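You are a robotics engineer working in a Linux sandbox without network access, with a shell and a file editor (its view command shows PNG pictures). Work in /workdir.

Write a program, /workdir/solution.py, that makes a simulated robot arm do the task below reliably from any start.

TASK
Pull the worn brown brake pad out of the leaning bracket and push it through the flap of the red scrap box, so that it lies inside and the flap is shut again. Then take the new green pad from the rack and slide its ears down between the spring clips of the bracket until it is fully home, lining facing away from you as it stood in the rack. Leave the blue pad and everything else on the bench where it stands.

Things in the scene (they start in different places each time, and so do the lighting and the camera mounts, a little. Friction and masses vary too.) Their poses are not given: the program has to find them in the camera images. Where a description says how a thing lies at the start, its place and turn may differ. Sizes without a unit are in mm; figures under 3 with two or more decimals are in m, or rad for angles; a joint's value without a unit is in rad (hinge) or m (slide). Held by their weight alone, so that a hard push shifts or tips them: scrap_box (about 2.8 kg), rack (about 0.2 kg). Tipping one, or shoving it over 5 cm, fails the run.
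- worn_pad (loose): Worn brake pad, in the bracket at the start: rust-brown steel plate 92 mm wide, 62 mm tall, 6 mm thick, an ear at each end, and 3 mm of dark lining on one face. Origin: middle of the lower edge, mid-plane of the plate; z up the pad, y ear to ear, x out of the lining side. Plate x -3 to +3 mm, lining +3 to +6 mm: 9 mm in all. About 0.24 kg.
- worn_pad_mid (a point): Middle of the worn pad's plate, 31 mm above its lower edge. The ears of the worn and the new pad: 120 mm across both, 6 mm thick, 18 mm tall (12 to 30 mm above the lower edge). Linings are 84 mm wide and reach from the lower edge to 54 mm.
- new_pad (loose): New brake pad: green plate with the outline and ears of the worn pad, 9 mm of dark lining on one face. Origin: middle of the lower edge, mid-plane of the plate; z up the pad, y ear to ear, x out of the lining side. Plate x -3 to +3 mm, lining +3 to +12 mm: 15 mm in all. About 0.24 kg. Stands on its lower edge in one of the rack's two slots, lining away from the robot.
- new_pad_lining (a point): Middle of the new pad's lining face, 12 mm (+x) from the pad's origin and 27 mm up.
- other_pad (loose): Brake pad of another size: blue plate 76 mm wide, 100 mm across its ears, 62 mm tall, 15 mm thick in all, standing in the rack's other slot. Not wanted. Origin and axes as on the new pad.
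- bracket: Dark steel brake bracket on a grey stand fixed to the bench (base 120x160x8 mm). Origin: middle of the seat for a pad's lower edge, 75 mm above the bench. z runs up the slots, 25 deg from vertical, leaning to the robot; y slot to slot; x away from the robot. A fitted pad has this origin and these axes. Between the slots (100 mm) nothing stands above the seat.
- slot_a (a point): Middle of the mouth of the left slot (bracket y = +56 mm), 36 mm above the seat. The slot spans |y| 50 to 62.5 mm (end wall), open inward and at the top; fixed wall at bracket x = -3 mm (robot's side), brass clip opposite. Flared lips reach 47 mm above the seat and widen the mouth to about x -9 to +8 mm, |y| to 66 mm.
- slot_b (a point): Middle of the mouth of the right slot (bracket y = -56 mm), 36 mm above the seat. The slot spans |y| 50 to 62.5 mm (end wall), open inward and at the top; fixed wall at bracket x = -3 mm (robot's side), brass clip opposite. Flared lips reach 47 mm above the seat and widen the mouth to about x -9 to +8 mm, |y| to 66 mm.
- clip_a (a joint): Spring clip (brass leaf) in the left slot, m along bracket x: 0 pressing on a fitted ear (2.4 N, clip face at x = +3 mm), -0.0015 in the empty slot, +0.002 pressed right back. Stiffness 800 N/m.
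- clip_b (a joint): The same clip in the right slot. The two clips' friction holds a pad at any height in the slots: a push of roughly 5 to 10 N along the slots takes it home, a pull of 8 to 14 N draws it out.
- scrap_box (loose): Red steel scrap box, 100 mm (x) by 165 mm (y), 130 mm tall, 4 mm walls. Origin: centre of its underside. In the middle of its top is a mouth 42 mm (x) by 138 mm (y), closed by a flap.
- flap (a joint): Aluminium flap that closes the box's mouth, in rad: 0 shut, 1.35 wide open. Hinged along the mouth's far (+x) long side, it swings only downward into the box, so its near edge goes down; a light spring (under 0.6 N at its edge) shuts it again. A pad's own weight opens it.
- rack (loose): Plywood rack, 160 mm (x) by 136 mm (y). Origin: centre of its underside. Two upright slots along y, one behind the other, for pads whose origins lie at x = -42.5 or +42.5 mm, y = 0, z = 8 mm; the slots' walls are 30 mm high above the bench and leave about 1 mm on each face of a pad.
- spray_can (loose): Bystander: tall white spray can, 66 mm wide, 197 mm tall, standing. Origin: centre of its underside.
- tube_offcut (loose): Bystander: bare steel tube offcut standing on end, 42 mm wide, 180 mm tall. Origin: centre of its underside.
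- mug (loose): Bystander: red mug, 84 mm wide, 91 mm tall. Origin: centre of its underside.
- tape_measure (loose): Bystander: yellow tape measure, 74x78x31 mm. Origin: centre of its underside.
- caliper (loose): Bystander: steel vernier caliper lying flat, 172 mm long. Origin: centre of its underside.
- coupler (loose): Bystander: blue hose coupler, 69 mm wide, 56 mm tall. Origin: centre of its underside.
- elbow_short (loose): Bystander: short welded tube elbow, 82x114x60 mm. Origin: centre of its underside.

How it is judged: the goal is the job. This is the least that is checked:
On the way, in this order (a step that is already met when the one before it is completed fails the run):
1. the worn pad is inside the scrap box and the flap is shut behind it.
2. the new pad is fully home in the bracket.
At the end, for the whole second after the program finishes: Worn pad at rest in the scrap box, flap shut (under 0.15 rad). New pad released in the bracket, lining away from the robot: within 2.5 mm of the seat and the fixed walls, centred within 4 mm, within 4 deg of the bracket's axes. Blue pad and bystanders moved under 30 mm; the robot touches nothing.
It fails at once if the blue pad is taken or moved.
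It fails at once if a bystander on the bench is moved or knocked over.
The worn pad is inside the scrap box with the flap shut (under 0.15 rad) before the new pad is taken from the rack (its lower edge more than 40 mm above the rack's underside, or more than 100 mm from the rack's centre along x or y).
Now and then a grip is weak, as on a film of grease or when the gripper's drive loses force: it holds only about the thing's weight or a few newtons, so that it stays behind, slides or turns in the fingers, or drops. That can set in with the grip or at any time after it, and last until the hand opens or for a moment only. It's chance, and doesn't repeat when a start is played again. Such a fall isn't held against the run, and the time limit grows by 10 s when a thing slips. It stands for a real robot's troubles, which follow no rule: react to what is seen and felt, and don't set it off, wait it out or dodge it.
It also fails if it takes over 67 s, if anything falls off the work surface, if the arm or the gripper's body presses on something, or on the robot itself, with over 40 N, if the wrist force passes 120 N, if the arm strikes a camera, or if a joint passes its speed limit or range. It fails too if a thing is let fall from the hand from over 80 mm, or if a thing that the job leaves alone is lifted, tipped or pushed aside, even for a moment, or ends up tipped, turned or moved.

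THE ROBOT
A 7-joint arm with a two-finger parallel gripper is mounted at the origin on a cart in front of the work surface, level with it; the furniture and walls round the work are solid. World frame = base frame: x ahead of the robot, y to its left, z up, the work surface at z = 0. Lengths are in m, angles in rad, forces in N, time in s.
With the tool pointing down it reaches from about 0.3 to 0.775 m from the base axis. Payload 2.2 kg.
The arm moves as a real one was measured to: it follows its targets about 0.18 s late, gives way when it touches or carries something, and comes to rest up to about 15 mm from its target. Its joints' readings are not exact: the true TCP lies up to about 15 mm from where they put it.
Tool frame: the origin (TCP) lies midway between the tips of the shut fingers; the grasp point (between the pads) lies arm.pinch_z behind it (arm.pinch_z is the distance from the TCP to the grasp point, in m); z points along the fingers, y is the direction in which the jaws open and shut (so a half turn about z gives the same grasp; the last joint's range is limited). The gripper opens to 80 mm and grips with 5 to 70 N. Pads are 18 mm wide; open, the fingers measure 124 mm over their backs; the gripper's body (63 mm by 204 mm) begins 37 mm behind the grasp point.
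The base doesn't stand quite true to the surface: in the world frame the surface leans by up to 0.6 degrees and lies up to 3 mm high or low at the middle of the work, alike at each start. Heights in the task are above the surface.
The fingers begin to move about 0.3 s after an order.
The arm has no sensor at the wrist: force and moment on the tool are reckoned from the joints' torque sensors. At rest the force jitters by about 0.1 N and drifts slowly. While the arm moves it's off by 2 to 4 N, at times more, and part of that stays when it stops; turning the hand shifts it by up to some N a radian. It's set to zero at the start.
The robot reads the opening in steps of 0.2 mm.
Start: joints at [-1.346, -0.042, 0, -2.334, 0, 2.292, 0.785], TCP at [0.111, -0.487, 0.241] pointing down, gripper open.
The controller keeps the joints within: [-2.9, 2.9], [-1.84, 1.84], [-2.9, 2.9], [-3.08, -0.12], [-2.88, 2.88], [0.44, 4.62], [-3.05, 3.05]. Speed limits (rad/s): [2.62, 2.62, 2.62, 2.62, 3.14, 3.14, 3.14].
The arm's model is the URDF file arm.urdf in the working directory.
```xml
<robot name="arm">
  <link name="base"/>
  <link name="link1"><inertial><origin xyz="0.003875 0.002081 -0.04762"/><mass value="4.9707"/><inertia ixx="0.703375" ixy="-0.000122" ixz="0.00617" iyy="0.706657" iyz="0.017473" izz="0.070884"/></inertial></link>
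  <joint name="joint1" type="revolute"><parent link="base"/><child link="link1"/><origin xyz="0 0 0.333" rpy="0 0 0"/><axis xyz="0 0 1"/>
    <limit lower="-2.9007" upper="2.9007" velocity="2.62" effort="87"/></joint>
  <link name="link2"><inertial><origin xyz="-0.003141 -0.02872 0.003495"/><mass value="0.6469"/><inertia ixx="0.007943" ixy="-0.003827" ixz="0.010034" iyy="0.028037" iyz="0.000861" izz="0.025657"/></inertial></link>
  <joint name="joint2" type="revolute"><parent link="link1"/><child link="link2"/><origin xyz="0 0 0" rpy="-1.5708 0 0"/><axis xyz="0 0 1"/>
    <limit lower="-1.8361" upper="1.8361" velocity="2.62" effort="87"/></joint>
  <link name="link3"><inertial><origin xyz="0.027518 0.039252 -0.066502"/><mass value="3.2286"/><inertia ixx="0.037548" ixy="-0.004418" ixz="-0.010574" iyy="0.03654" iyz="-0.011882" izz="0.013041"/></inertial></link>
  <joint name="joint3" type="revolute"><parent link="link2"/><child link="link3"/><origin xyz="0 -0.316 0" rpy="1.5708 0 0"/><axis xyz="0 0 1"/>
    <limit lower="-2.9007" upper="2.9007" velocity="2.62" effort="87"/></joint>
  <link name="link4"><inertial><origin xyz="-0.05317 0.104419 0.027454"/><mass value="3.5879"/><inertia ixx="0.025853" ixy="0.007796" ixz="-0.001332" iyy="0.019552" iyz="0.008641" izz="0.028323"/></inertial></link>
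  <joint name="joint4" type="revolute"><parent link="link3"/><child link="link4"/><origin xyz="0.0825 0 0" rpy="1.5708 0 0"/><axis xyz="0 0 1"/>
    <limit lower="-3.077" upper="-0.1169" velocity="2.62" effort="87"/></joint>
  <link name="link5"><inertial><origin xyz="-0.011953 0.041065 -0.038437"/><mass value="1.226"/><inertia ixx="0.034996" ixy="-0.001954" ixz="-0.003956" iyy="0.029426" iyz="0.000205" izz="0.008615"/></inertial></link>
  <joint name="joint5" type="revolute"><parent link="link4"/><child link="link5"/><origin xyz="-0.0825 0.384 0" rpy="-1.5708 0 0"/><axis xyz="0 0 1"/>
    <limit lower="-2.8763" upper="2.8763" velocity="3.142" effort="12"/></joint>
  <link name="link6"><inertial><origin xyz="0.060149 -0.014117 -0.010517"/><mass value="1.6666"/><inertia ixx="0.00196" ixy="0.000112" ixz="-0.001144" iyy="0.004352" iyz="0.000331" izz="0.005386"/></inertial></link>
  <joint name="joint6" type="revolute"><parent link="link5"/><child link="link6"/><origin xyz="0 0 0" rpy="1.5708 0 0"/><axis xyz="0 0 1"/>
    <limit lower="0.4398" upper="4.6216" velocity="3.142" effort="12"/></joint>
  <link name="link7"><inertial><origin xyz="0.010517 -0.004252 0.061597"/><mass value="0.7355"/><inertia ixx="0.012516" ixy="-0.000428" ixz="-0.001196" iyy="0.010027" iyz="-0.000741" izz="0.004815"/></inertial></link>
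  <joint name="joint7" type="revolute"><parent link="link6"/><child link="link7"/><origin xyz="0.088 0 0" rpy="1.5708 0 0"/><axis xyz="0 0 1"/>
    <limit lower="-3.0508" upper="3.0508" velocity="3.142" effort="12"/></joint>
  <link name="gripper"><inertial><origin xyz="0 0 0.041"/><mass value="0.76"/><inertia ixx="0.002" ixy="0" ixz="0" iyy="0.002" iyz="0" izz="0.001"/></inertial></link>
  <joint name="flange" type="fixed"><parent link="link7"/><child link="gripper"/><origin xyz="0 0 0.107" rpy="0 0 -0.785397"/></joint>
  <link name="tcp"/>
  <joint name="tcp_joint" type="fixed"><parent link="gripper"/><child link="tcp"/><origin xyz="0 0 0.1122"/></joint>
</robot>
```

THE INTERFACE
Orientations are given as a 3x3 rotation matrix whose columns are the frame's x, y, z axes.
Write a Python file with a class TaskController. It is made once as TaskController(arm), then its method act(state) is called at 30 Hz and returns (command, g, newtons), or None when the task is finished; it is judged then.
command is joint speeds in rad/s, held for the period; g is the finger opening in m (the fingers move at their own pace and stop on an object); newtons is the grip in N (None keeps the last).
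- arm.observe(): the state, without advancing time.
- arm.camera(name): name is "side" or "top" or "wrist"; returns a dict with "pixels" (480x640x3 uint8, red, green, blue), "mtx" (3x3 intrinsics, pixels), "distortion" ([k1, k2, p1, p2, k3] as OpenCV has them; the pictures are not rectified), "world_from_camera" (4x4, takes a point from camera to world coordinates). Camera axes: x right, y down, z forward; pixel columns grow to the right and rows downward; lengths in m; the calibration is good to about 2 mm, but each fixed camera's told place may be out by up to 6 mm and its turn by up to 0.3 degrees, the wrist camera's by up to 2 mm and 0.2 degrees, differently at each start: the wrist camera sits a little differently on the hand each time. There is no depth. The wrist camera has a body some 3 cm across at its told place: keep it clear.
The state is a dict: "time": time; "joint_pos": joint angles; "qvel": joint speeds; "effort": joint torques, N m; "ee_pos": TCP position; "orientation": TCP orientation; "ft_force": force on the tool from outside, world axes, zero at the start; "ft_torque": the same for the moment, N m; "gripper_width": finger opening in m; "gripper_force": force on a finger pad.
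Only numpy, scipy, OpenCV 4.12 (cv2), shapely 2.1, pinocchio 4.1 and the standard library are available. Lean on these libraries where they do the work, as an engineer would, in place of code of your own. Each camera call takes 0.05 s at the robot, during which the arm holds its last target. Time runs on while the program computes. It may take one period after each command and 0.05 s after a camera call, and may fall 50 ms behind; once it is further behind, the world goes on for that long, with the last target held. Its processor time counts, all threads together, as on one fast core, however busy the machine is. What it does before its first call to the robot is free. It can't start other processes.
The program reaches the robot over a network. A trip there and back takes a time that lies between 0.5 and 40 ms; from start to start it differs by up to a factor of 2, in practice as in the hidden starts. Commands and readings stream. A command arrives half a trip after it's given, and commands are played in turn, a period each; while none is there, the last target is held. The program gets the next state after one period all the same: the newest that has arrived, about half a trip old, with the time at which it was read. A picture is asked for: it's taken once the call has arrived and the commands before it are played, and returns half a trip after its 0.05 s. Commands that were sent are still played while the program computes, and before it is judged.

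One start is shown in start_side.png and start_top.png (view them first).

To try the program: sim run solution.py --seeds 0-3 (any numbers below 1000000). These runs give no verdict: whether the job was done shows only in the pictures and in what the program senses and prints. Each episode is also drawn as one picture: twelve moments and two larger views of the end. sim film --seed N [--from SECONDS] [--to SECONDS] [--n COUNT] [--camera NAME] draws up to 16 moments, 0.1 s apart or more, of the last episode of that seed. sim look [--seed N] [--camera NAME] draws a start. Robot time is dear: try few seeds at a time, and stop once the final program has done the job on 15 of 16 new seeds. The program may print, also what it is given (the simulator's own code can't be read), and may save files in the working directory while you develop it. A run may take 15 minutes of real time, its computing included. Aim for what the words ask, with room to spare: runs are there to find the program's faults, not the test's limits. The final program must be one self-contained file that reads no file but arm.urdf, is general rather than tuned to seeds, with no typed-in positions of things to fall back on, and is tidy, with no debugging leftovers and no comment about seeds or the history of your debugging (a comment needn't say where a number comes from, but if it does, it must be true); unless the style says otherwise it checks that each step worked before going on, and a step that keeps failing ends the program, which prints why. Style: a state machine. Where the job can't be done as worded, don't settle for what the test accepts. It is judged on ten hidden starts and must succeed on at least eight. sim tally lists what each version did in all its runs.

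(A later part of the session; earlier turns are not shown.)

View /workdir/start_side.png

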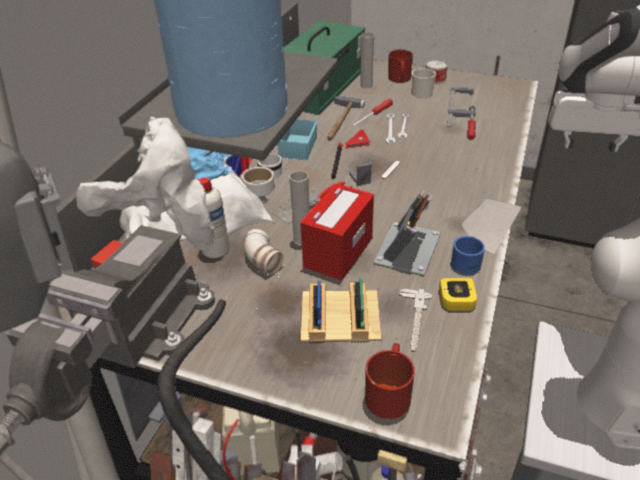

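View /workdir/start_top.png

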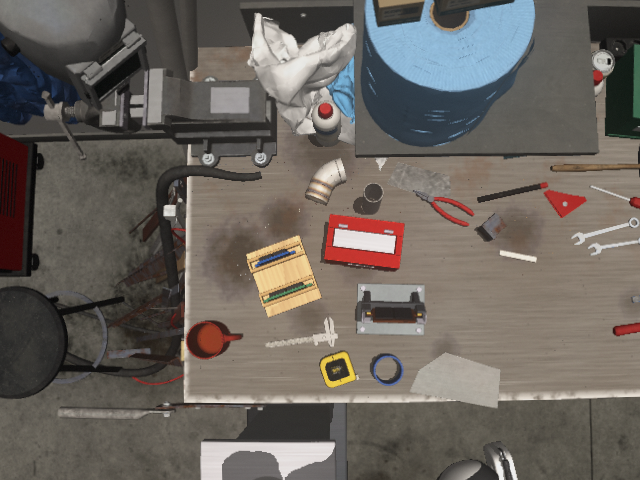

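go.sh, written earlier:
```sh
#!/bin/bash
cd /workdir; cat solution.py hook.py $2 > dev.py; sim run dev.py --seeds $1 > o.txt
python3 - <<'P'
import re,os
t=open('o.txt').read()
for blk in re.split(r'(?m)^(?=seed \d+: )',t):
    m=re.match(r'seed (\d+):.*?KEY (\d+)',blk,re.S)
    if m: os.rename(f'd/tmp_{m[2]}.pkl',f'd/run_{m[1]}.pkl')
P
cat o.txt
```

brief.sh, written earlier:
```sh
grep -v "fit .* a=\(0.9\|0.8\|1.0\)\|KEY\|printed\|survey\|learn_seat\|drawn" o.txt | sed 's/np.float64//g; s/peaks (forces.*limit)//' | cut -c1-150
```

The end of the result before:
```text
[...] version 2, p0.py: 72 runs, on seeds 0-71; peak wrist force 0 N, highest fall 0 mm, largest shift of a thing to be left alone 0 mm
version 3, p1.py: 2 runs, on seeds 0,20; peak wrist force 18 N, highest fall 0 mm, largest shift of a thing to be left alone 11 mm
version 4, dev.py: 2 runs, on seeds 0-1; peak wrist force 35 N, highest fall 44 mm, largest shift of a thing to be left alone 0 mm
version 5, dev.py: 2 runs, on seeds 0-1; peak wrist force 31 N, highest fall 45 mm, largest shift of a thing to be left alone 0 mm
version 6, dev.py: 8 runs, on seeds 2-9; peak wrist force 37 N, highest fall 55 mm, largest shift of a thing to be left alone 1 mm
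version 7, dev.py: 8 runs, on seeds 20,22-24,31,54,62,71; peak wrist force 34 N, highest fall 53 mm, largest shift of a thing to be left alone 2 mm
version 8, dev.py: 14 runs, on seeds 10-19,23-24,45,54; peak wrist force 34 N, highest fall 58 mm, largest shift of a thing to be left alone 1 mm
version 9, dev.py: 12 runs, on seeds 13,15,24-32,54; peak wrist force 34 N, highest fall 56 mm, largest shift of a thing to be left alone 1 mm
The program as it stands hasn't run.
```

```bash
cd /workdir; sed -n '1040,$p' solution.py
```

```bash
cd /workdir; ./go.sh 3,14,23,8 >/dev/null; bash brief.sh
```

```text

    def check_seat(self):
        """Compare the new pad's pose with where the worn one sat, seen from the same place."""
        guess = self.seat_from_afar @ shift(z=max(gap(self.bracket, self.new_at)[0][2] * 1e-3, 0))
        seen = yield from self.sight(NEW, guess, self.new_grasp, SLOTS, .07, (3, 3, 12, 4, 3, 1))
        if seen is None:
            raise Failure("the new pad is not in the bracket")
        self.new_at = self.bracket @ inv(self.seat_from_afar) @ seen
        offset, turn = gap(self.seat_from_afar @ shift(z=.04), seen @ shift(z=.04))
        self.say(f"the new pad is off the worn one's place by {offset.round(1)} mm and {turn.round(1)} degrees")
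        # A pad that a second firm push did not move is on its seat, and what is left is the camera's error.
        home = offset[2] < 1.4 or self.last_offset - .5 < offset[2] < 2.5
        self.last_offset = offset[2]
        return None if home and abs(offset[0]) < 2 and abs(turn).max() < 2.5 else self.press_home

    def press_home(self):
        seen = yield from self.hover(NEW, self.new_at, self.new_grasp, SLOTS)
        if seen is not None and (yield from self.take(NEW, seen, self.new_grasp, SLOTS)):
            yield from self.stroke(-self.bracket[:3, 2], .035, .035, 16)
            self.new_at = self.hand @ self.in_hand
            yield from self.bed_in()
        return self.check_seat

    def find_fallen(self):
        """Carry on from where a dropped pad is likely to be: in the slots, the box's mouth or the rack."""
        def over(T, reach):
            return norm(self.last_held[:2, 3] - T[:2, 3]) < reach

        pad = self.held
        self.say(f"the {pad.name} has dropped out of the fingers")
        yield from self.back_off(self.bracket if over(self.bracket, .04) else np.eye(4))
        if over(self.bracket, .04):
            self.worn_at = self.bracket @ shift(z=.02)
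            if pad is WORN:
                return self.sight_worn
            self.new_at = self.worn_at
            return self.check_seat
        if pad is WORN and over(self.box, .02):
            return self.check_box
        if pad is NEW and over(self.new_at, .02):
            return self.lift_new
        raise Failure(f"the {pad.name} fell on the way, and a pad that lies flat cannot be pinched by its faces")
```

```text
seed 3: ran (37.15 s, 0.86 s of it while the program computed)
  : {'wrist_N': 34.37, 'joint_speed': 0.55}
          Grasp(side=1, roll=(-0.10355442393395699), along=0.0, height=0.033)
          Grasp(side=1, roll=(-0.10355442393395699), along=0.0, height=0.047)
    [  5.5 s] pull_worn
    [  9.0 s] carry_worn
    [ 12.0 s] post_worn
    [ 15.1 s] letting go 72 mm above the box's floor
    [ 15.1 s] leave_box
    [ 17.6 s] check_box
    [ 17.8 s] lift_new
    [ 25.9 s] insert_new
    [ 34.5 s] check_seat
    [ 35.8 s] the new pad is off the worn one's place by [0.4 0.3 0.1] mm and [ 0.1 -0.9  0. ] degrees
    [ 35.8 s] done: the worn pad is in the box and the new pad is home
seed 14: ran (39.63 s, 0.79 s of it while the program computed)
  : {'wrist_N': 33.0, 'joint_speed': 0.55}
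          Grasp(side=1, roll=(-0.17596544843606265), along=0.0, height=0.033)
          Grasp(side=1, roll=(-0.17596544843606265), along=0.0, height=0.047)
    [  5.7 s] pull_worn
    [ 10.6 s] carry_worn
    [ 13.6 s] post_worn
    [ 17.1 s] letting go 71 mm above the box's floor
    [ 17.1 s] leave_box
    [ 19.6 s] check_box
    [ 19.9 s] lift_new
    [ 28.2 s] insert_new
    [ 37.0 s] check_seat
    [ 38.3 s] the new pad is off the worn one's place by [-0.  -0.5  0. ] mm and [ 0.2 -0.6 -0.1] degrees
    [ 38.3 s] done: the worn pad is in the box and the new pad is home
seed 23: ran (38.43 s, 0.85 s of it while the program computed)
  : {'wrist_N': 31.95, 'joint_speed': 0.52}
          Grasp(side=1, roll=(0.09023792883989108), along=0.0, height=0.033)
          Grasp(side=1, roll=(0.09023792883989108), along=0.0, height=0.047)
    [  5.4 s] pull_worn
    [  8.8 s] carry_worn
    [ 12.2 s] post_worn
    [ 16.4 s] letting go 75 mm above the box's floor
    [ 16.4 s] leave_box
    [ 18.9 s] check_box
    [ 19.1 s] lift_new
    [ 27.1 s] insert_new
    [ 35.8 s] check_seat
    [ 37.1 s] the new pad is off the worn one's place by [ 0.4  0.3 -0. ] mm and [-0.1 -0.6  0. ] degrees
    [ 37.1 s] done: the worn pad is in the box and the new pad is home
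seed 8: ran (38.08 s, 0.83 s of it while the program computed)
  : {'wrist_N': 29.99, 'joint_speed': 0.55}
          Grasp(side=1, roll=(-0.3490658503988659), along=0.028, height=0.033)
          Grasp(side=1, roll=(-0.3490658503988659), along=0.0, height=0.047)
    [  5.6 s] pull_worn
    [  9.2 s] carry_worn
    [ 12.4 s] post_worn
    [ 15.9 s] letting go 73 mm above the box's floor
    [ 15.9 s] leave_box
    [ 18.4 s] check_box
    [ 18.6 s] lift_new
    [ 26.4 s] insert_new
          fit 33.0 new pad n=1 a=0.00 [ 0.  0. -0.] [-0.  0. -0.]
          fit 33.0 new pad n=1 a=0.00 [0. 0. 0.] [-0.  0. -0.]
          fit 33.0 new pad n=1 a=0.41 [-0.2 -0.3  3.4] [ 1.5 -0.6  0. ]
          fit 33.0 new pad n=1 a=0.00 [ 0.  0. -0.] [-0.  0. -0.]
          fit 33.0 new pad n=1 a=0.00 [ 0.  0. -0.] [ 0. -0.  0.]
          fit 33.0 new pad n=1 a=0.46 [ 0.1  1.2 -2.5] [ 6.5  2.6 -0. ]
    [ 33.0 s] the new pad has slid 11 mm in the fingers
    [ 35.5 s] check_seat
    [ 36.7 s] the new pad is off the worn one's place by [ 0.4 -0.5  0.8] mm and [ 0.5 -0.6 -0.2] degrees
    [ 36.7 s] done: the worn pad is in the box and the new pad is home
4 run
```

```bash
cd /workdir; cat show.py; sed -n '/^seed 8/,$p' o.txt | tail -24; python3 gf.py 8; python3 show.py 8 30 37
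```

View /workdir/m.png

```text
import sys,pickle
from solution import *
from plot import plot
L=pickle.load(open(f'd/run_{sys.argv[1]}.pkl','rb'));k=Kinematics()
t0,t1=(float(sys.argv[2]),float(sys.argv[3])) if len(sys.argv)>2 else (0,999)
log=[l for l in L['log'] if t0<=l['time']<=t1];t=[l['time'] for l in log];A=lambda n:np.array([l[n] for l in log])
E=np.array([k.error(log[max(i-3,0)]['goal'],l['joint_pos']) for i,l in enumerate(log)])
plot([('z',t,[A('ee_pos')[:,2],A('goal')[:,2,3]]),('err mm',t,E[:,:3].T.clip(-.012,.012)*1e3),('err deg',t,np.degrees(E[:,3:].T)),('F',t,A('ft_force').T),('M',t,A('ft_torque').T),('w',t,[A('gripper_width')*1e3,A('g')*1e3]),('gf',t,[A('gripper_force')])],'p.png')
ims=[];S={x.name:x for x in(WORN,NEW,BOX)}
for ts,n,shot in L['shots'][2:]:
    if not t0<=ts<=t1: continue
    im=shot['pixels'][...,::-1].copy();fs=[f for f in L['fits'] if np.array_equal(f['views'][0]['T'],shot['world_from_camera'])]
    if fs:
        f=max(fs,key=lambda f:f['a']);v=View(shot,f['views'][0]['screens'])
        for p in S[f['name']].outline(v,f['T'],f['fixtures'])[1]: cv2.circle(im,tuple(np.round(p).astype(int).tolist()),1,(0,255,255),-1)
    cv2.putText(im,f'{ts:.1f}',(100,25),0,.8,(0,255,255),2);ims.append(im[:,80:460] if n=='wrist' else cv2.resize(im,(380,480)))
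while len(ims)%5: ims.append(0*ims[0])
cv2.imwrite('m.png',np.vstack([np.hstack(ims[i:i+5]) for i in range(0,len(ims),5)]))
    [ 18.6 s] lift_new
          fit 21.4 new pad n=1 a=1.00 [10.   0.3  6.5] [-0.7 -0.9  2.5]
          fit 23.0 new pad n=1 a=0.97 [-0.7 -0.5 -0.1] [-0.1  0.  -0.3]
          fit 25.2 new pad n=1 a=0.92 [-1.   1.6 -0. ] [0.1 0.  0.1]
          fit 25.7 new pad n=1 a=0.92 [ 0.   0.  -0.1] [0.2 0.  0. ]
    [ 26.4 s] insert_new
          fit 30.8 new pad n=1 a=0.90 [-0.2 -0.5  0.4] [-0.6  0.3  0. ]
          fit 33.0 new pad n=1 a=0.00 [ 0.  0. -0.] [-0.  0. -0.]
          fit 33.0 new pad n=1 a=0.00 [0. 0. 0.] [-0.  0. -0.]
          fit 33.0 new pad n=1 a=0.41 [-0.2 -0.3  3.4] [ 1.5 -0.6  0. ]
          fit 33.0 new pad n=1 a=0.00 [ 0.  0. -0.] [-0.  0. -0.]
          fit 33.0 new pad n=1 a=0.00 [ 0.  0. -0.] [ 0. -0.  0.]
          fit 33.0 new pad n=1 a=0.46 [ 0.1  1.2 -2.5] [ 6.5  2.6 -0. ]
    [ 33.0 s] the new pad has slid 11 mm in the fingers
    [ 35.5 s] check_seat
          fit 36.7 new pad n=1 a=0.97 [ 0.5 -0.4  0.8] [ 0.5 -0.6 -0.2]
    [ 36.7 s] the new pad is off the worn one's place by [ 0.4 -0.5  0.8] mm and [ 0.5 -0.6 -0.2] degrees
    [ 36.7 s] done: the worn pad is in the box and the new pad is home
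    KEY 515762541
seed 3 drawn, picture: /workdir/pics/film_126_3.png
seed 8 drawn, picture: /workdir/pics/film_126_8.png
seed 14 drawn, picture: /workdir/pics/film_126_14.png
seed 23 drawn, picture: /workdir/pics/film_126_23.png
4 run
8 7.8:65N/8.3 | 25.2:65N/14.6 33.1:18N/14.9 |
```

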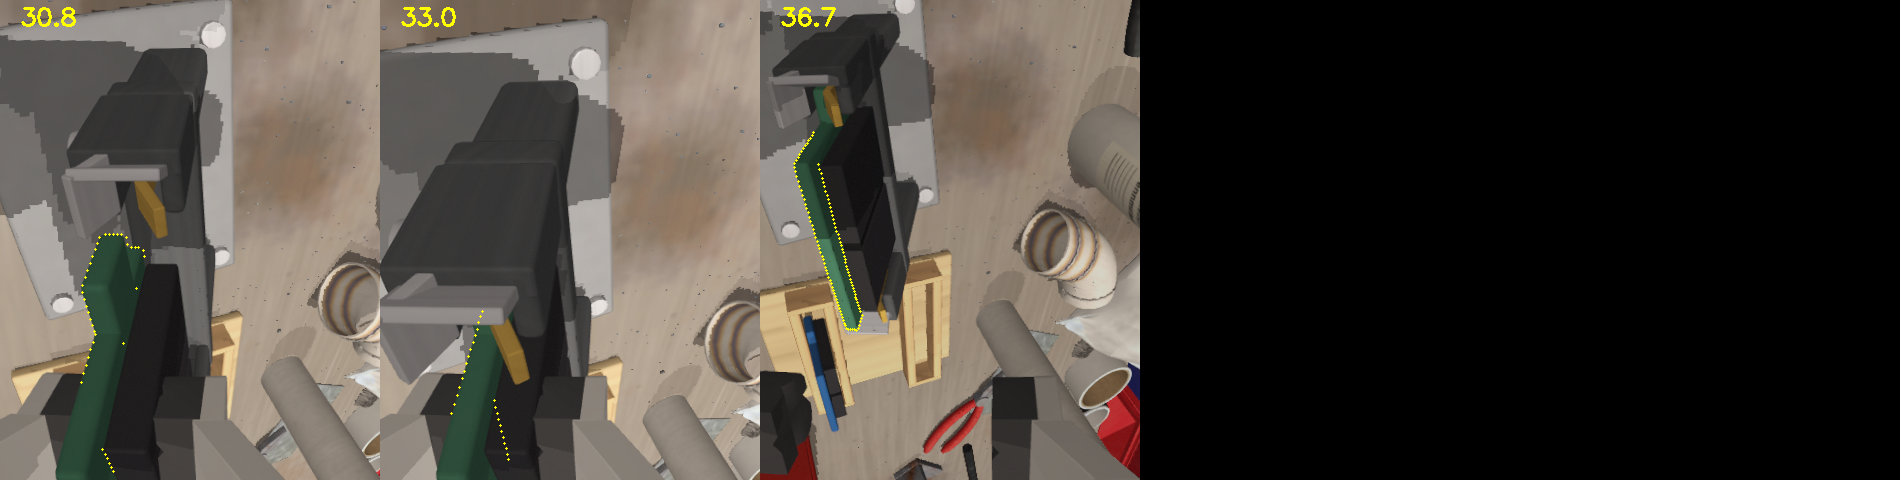

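```bash
cd /workdir; cat > e.py <<'E'
exec(open('ed.py').read())
rep('''        before = view.T @ inv(self.camera_mount) @ self.in_hand
        seen, agreement = fit(pad, view, before, (.3, 2, 2, 2, .6, .1), fixtures)
        if agreement < .8:
            guesses = (before @ pad.centre @ pose(rot("x", turn), (0, 0, slide)) @ inv(pad.centre)
                       for slide, turn in ((-.008, 0), (-.018, 0), (.012, 0), (0, .25), (0, -.25)))
            fits = [fit(pad, view, guess, (1.5, 6, 8, 10, 3, .3), fixtures) for guess in guesses]
            seen, agreement = max(fits + [(seen, agreement + .1)], key=lambda f: f[1])
''','''        hand = view.T @ inv(self.camera_mount)
        before = hand @ self.in_hand
        seen, agreement = fit(pad, view, before, (.3, 2, 2, 2, .6, .1), fixtures)
        if agreement < .8:
            pinch = shift(z=-self.arm.pinch_z)
            guesses = [before @ shift(z=slide) for slide in (-.008, -.018, .012)]
            guesses += [hand @ pinch @ pose(rot("y", turn)) @ inv(pinch) @ self.in_hand for turn in (.25, -.25, .55, -.55)]
            fits = [fit(pad, view, guess, (1.5, 6, 8, 10, 3, .3), fixtures) for guess in guesses]
            seen, agreement = max(fits + [(seen, agreement + .1)], key=lambda f: f[1])
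        if agreement < .55:         # too little of the pad shows to tell
            return 0.
''')
save()
E
python3 e.py
python3 - <<'E'
import pickle,glob
# real slips recorded so far: agreement of the best fit of each multi-guess check
from collections import defaultdict
for f in sorted(glob.glob('/workdir/d/run_*.pkl')):
    try: L=pickle.load(open(f,'rb'))
    except Exception as e: continue
    g=defaultdict(list)
    for x in L['fits']: g[x['t']].append(x['a'])
    o=[(round(t,1),round(a[0],2),round(max(a[1:]),2)) for t,a in g.items() if len(a)>3]
    if o: print(f[-10:],o)
E
cat > fa.py <<'E'

_T2=TaskController
class TaskController(_T2):
    n=0;drop=0
    def stroke(s,axis,length,speed,mf):
        if s.held is NEW and mf==14 and not s.n:
            s.n=1
            yield from _T2.stroke(s,axis,.008,speed,mf)
            print('   INJECT drop new');s.opening=.024;yield from s.wait(.8);s.opening=0;yield from s.wait(.6)
        return (yield from _T2.stroke(s,axis,length,speed,mf))
    def post_worn(s):
        if not s.drop:
            s.drop=1
            yield from s.move(s.posting(.05));yield from s.settle()
            print('   INJECT drop worn');s.opening=.016;yield from s.wait(.8);s.opening=0;yield from s.wait(.6)
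        return (yield from _T2.post_worn(s))
E
./go.sh 25 fa.py >/dev/null; cat o.txt
```

```text
/run_0.pkl [(10.3, 0.74, 0.75), (13.3, 0.74, 0.99)]
run_18.pkl [(10.1, 0.79, 0.99)]
run_20.pkl [(13.9, 0.75, 1.0)]
/run_8.pkl [(33.0, 0.0, 0.46)]
/run_9.pkl [(25.1, 0.65, 0.65)]
seed 25: ran (41.27 s, 0.82 s of it while the program computed)
  peaks (forces smoothed over 0.04 s; joint_speed as a share of its limit): {'wrist_N': 30.14, 'joint_speed': 0.56}
  printed:
    [  0.0 s] survey
          Grasp(side=1, roll=np.float64(-0.1821096765474244), along=0.0, height=0.033)
          Grasp(side=1, roll=np.float64(-0.1821096765474244), along=0.0, height=0.047)
    [  1.0 s] learn_seat
          fit 4.4 worn pad n=1 a=0.99 [ 8.7 -5.2  2.5] [-0.1 -0.3  0.9]
          fit 5.7 worn pad n=1 a=1.00 [-0.4  2.1  0.2] [-0.1 -0.3  0.3]
    [  5.7 s] pull_worn
          fit 7.8 worn pad n=1 a=1.00 [-1.2  1.   0.4] [-0.1  0.  -0. ]
          fit 8.2 worn pad n=1 a=1.00 [-0.1 -0.   0. ] [-0.1  0.1 -0. ]
          fit 9.2 worn pad n=1 a=0.94 [-0.2 -0.3  0.2] [-0.3  0.7  0. ]
    [  9.2 s] carry_worn
          fit 12.1 worn pad n=1 a=0.99 [-0.  -0.1  0.2] [-0.3  0.3  0. ]
          fit 12.1 scrap box n=1 a=1.00 [ 9.4 -7.2  5.5] [-0.8 -0.2  0.2]
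    [ 12.1 s] post_worn
       INJECT drop worn
          fit 16.2 scrap box n=1 a=1.00 [-0.7  2.6 -0.7] [-0.1 -0.1  0.1]
    [ 17.8 s] leave_box
    [ 20.4 s] check_box
    [ 20.6 s] lift_new
          fit 23.2 new pad n=1 a=1.00 [16.   4.3  7. ] [-0.4 -1.   2.5]
          fit 24.8 new pad n=1 a=0.99 [-1.6 -1.9 -0.6] [ 0.1  0.1 -0.1]
          fit 27.0 new pad n=1 a=0.96 [-1.1  1.3  1.4] [-0.8 -0.1  0.1]
          fit 27.5 new pad n=1 a=0.89 [ 0.1  0.  -0.1] [ 0.1 -0.2  0. ]
    [ 28.2 s] insert_new
          fit 32.9 new pad n=1 a=0.90 [0. 0. 0.] [ 0.  -0.1  0. ]
       INJECT drop new
          fit 36.2 new pad n=1 a=0.12 [-0.   0.4 -0. ] [0.5 0.1 0. ]
          fit 36.2 new pad n=1 a=0.96 [-0.8  0.6 -3.9] [-0.2  2.4 -0. ]
          fit 36.2 new pad n=1 a=0.96 [-0.9  0.5  5.7] [-0.   2.2 -0.1]
          fit 36.2 new pad n=1 a=0.00 [-0. -0. -0.] [ 0.  0. -0.]
          fit 36.2 new pad n=1 a=0.00 [-0. -0.  0.] [-0. -0. -0.]
          fit 36.2 new pad n=1 a=0.96 [ -0.8   5.8 -10.8] [14.2  2.4  0. ]
          fit 36.2 new pad n=1 a=0.00 [0. 0. 0.] [-0. -0.  0.]
          fit 36.2 new pad n=1 a=0.97 [-0.8 11.6 -8.4] [31.7  2.2  0.1]
    [ 36.2 s] the new pad has slid 13 mm in the fingers
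    [ 38.7 s] check_seat
          fit 39.9 new pad n=1 a=0.98 [ 0.6 -0.5 -0.1] [ 0.4 -0.8 -0.1]
    [ 39.9 s] the new pad is off the worn one's place by [ 0.4 -0.6  0.6] mm and [ 0.4 -0.8 -0.1] degrees
    [ 39.9 s] done: the worn pad is in the box and the new pad is home
    KEY 3970718857
seed 25 drawn, picture: /workdir/pics/film_127_25.png
1 run
```

View /workdir/pics/film_127_25.png

```bash
cd /workdir; python3 gf.py 25; sim tally | tail -4; sim film --seed 25 --from 13 --to 20.5 --n 12
```

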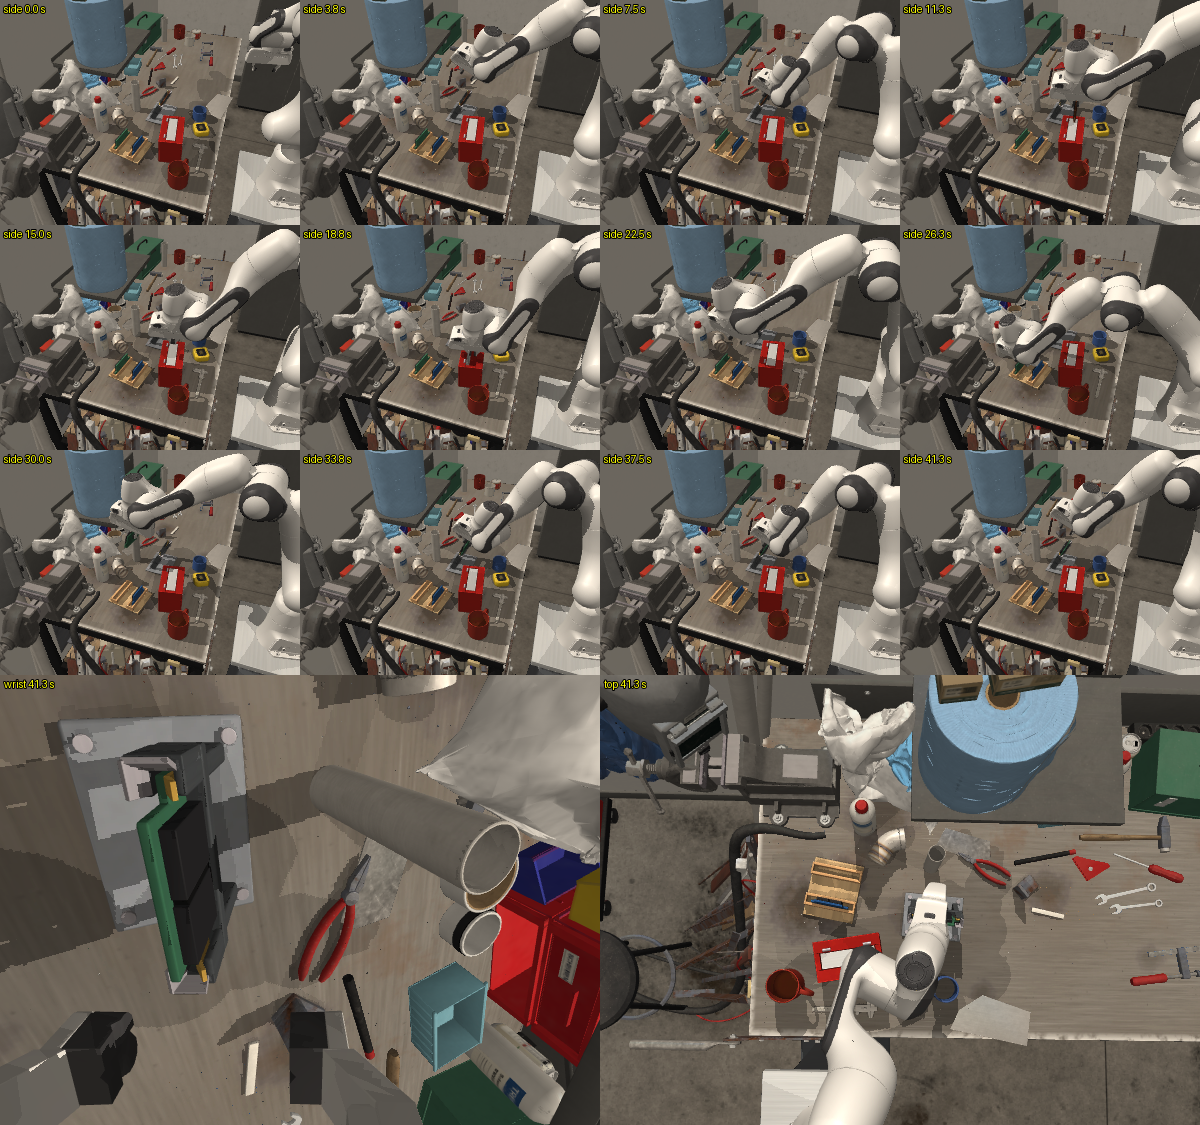

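```text
25 7.8:65N/8.3 13.5:1N/9.1 13.5:0N/11.1 13.6:0N/13.5 13.6:0N/14.8 13.7:0N/15.7 14.3:0N/15.2 14.3:0N/13.2 14.4:0N/10.5 14.4:0N/7.5 14.4:0N/4.4 14.5:0N/2.2 14.5:0N/1.1 14.5:0N/0.5 | 27.0:64N/14.6 33.6:0N/15.4 33.6:0N/17.4 33.7:0N/20.1 33.7:0N/22.0 33.7:0N/23.1 33.8:0N/23.5 34.4:0N/23.2 34.4:0N/21.2 34.5:0N/18.5 34.5:0N/15.5 34.5:65N/14.3 36.3:18N/14.8 |
version 9, dev.py: 12 runs, on seeds 13,15,24-32,54; peak wrist force 34 N, highest fall 56 mm, largest shift of a thing to be left alone 1 mm
version 10, dev.py: 4 runs, on seeds 3,8,14,23; peak wrist force 34 N, highest fall 54 mm, largest shift of a thing to be left alone 0 mm
version 11, dev.py: 1 runs, on seeds 25; peak wrist force 30 N, highest fall 87 mm, largest shift of a thing to be left alone 0 mm
The program as it stands hasn't run.
picture: /workdir/pics/part_1_25.png
```

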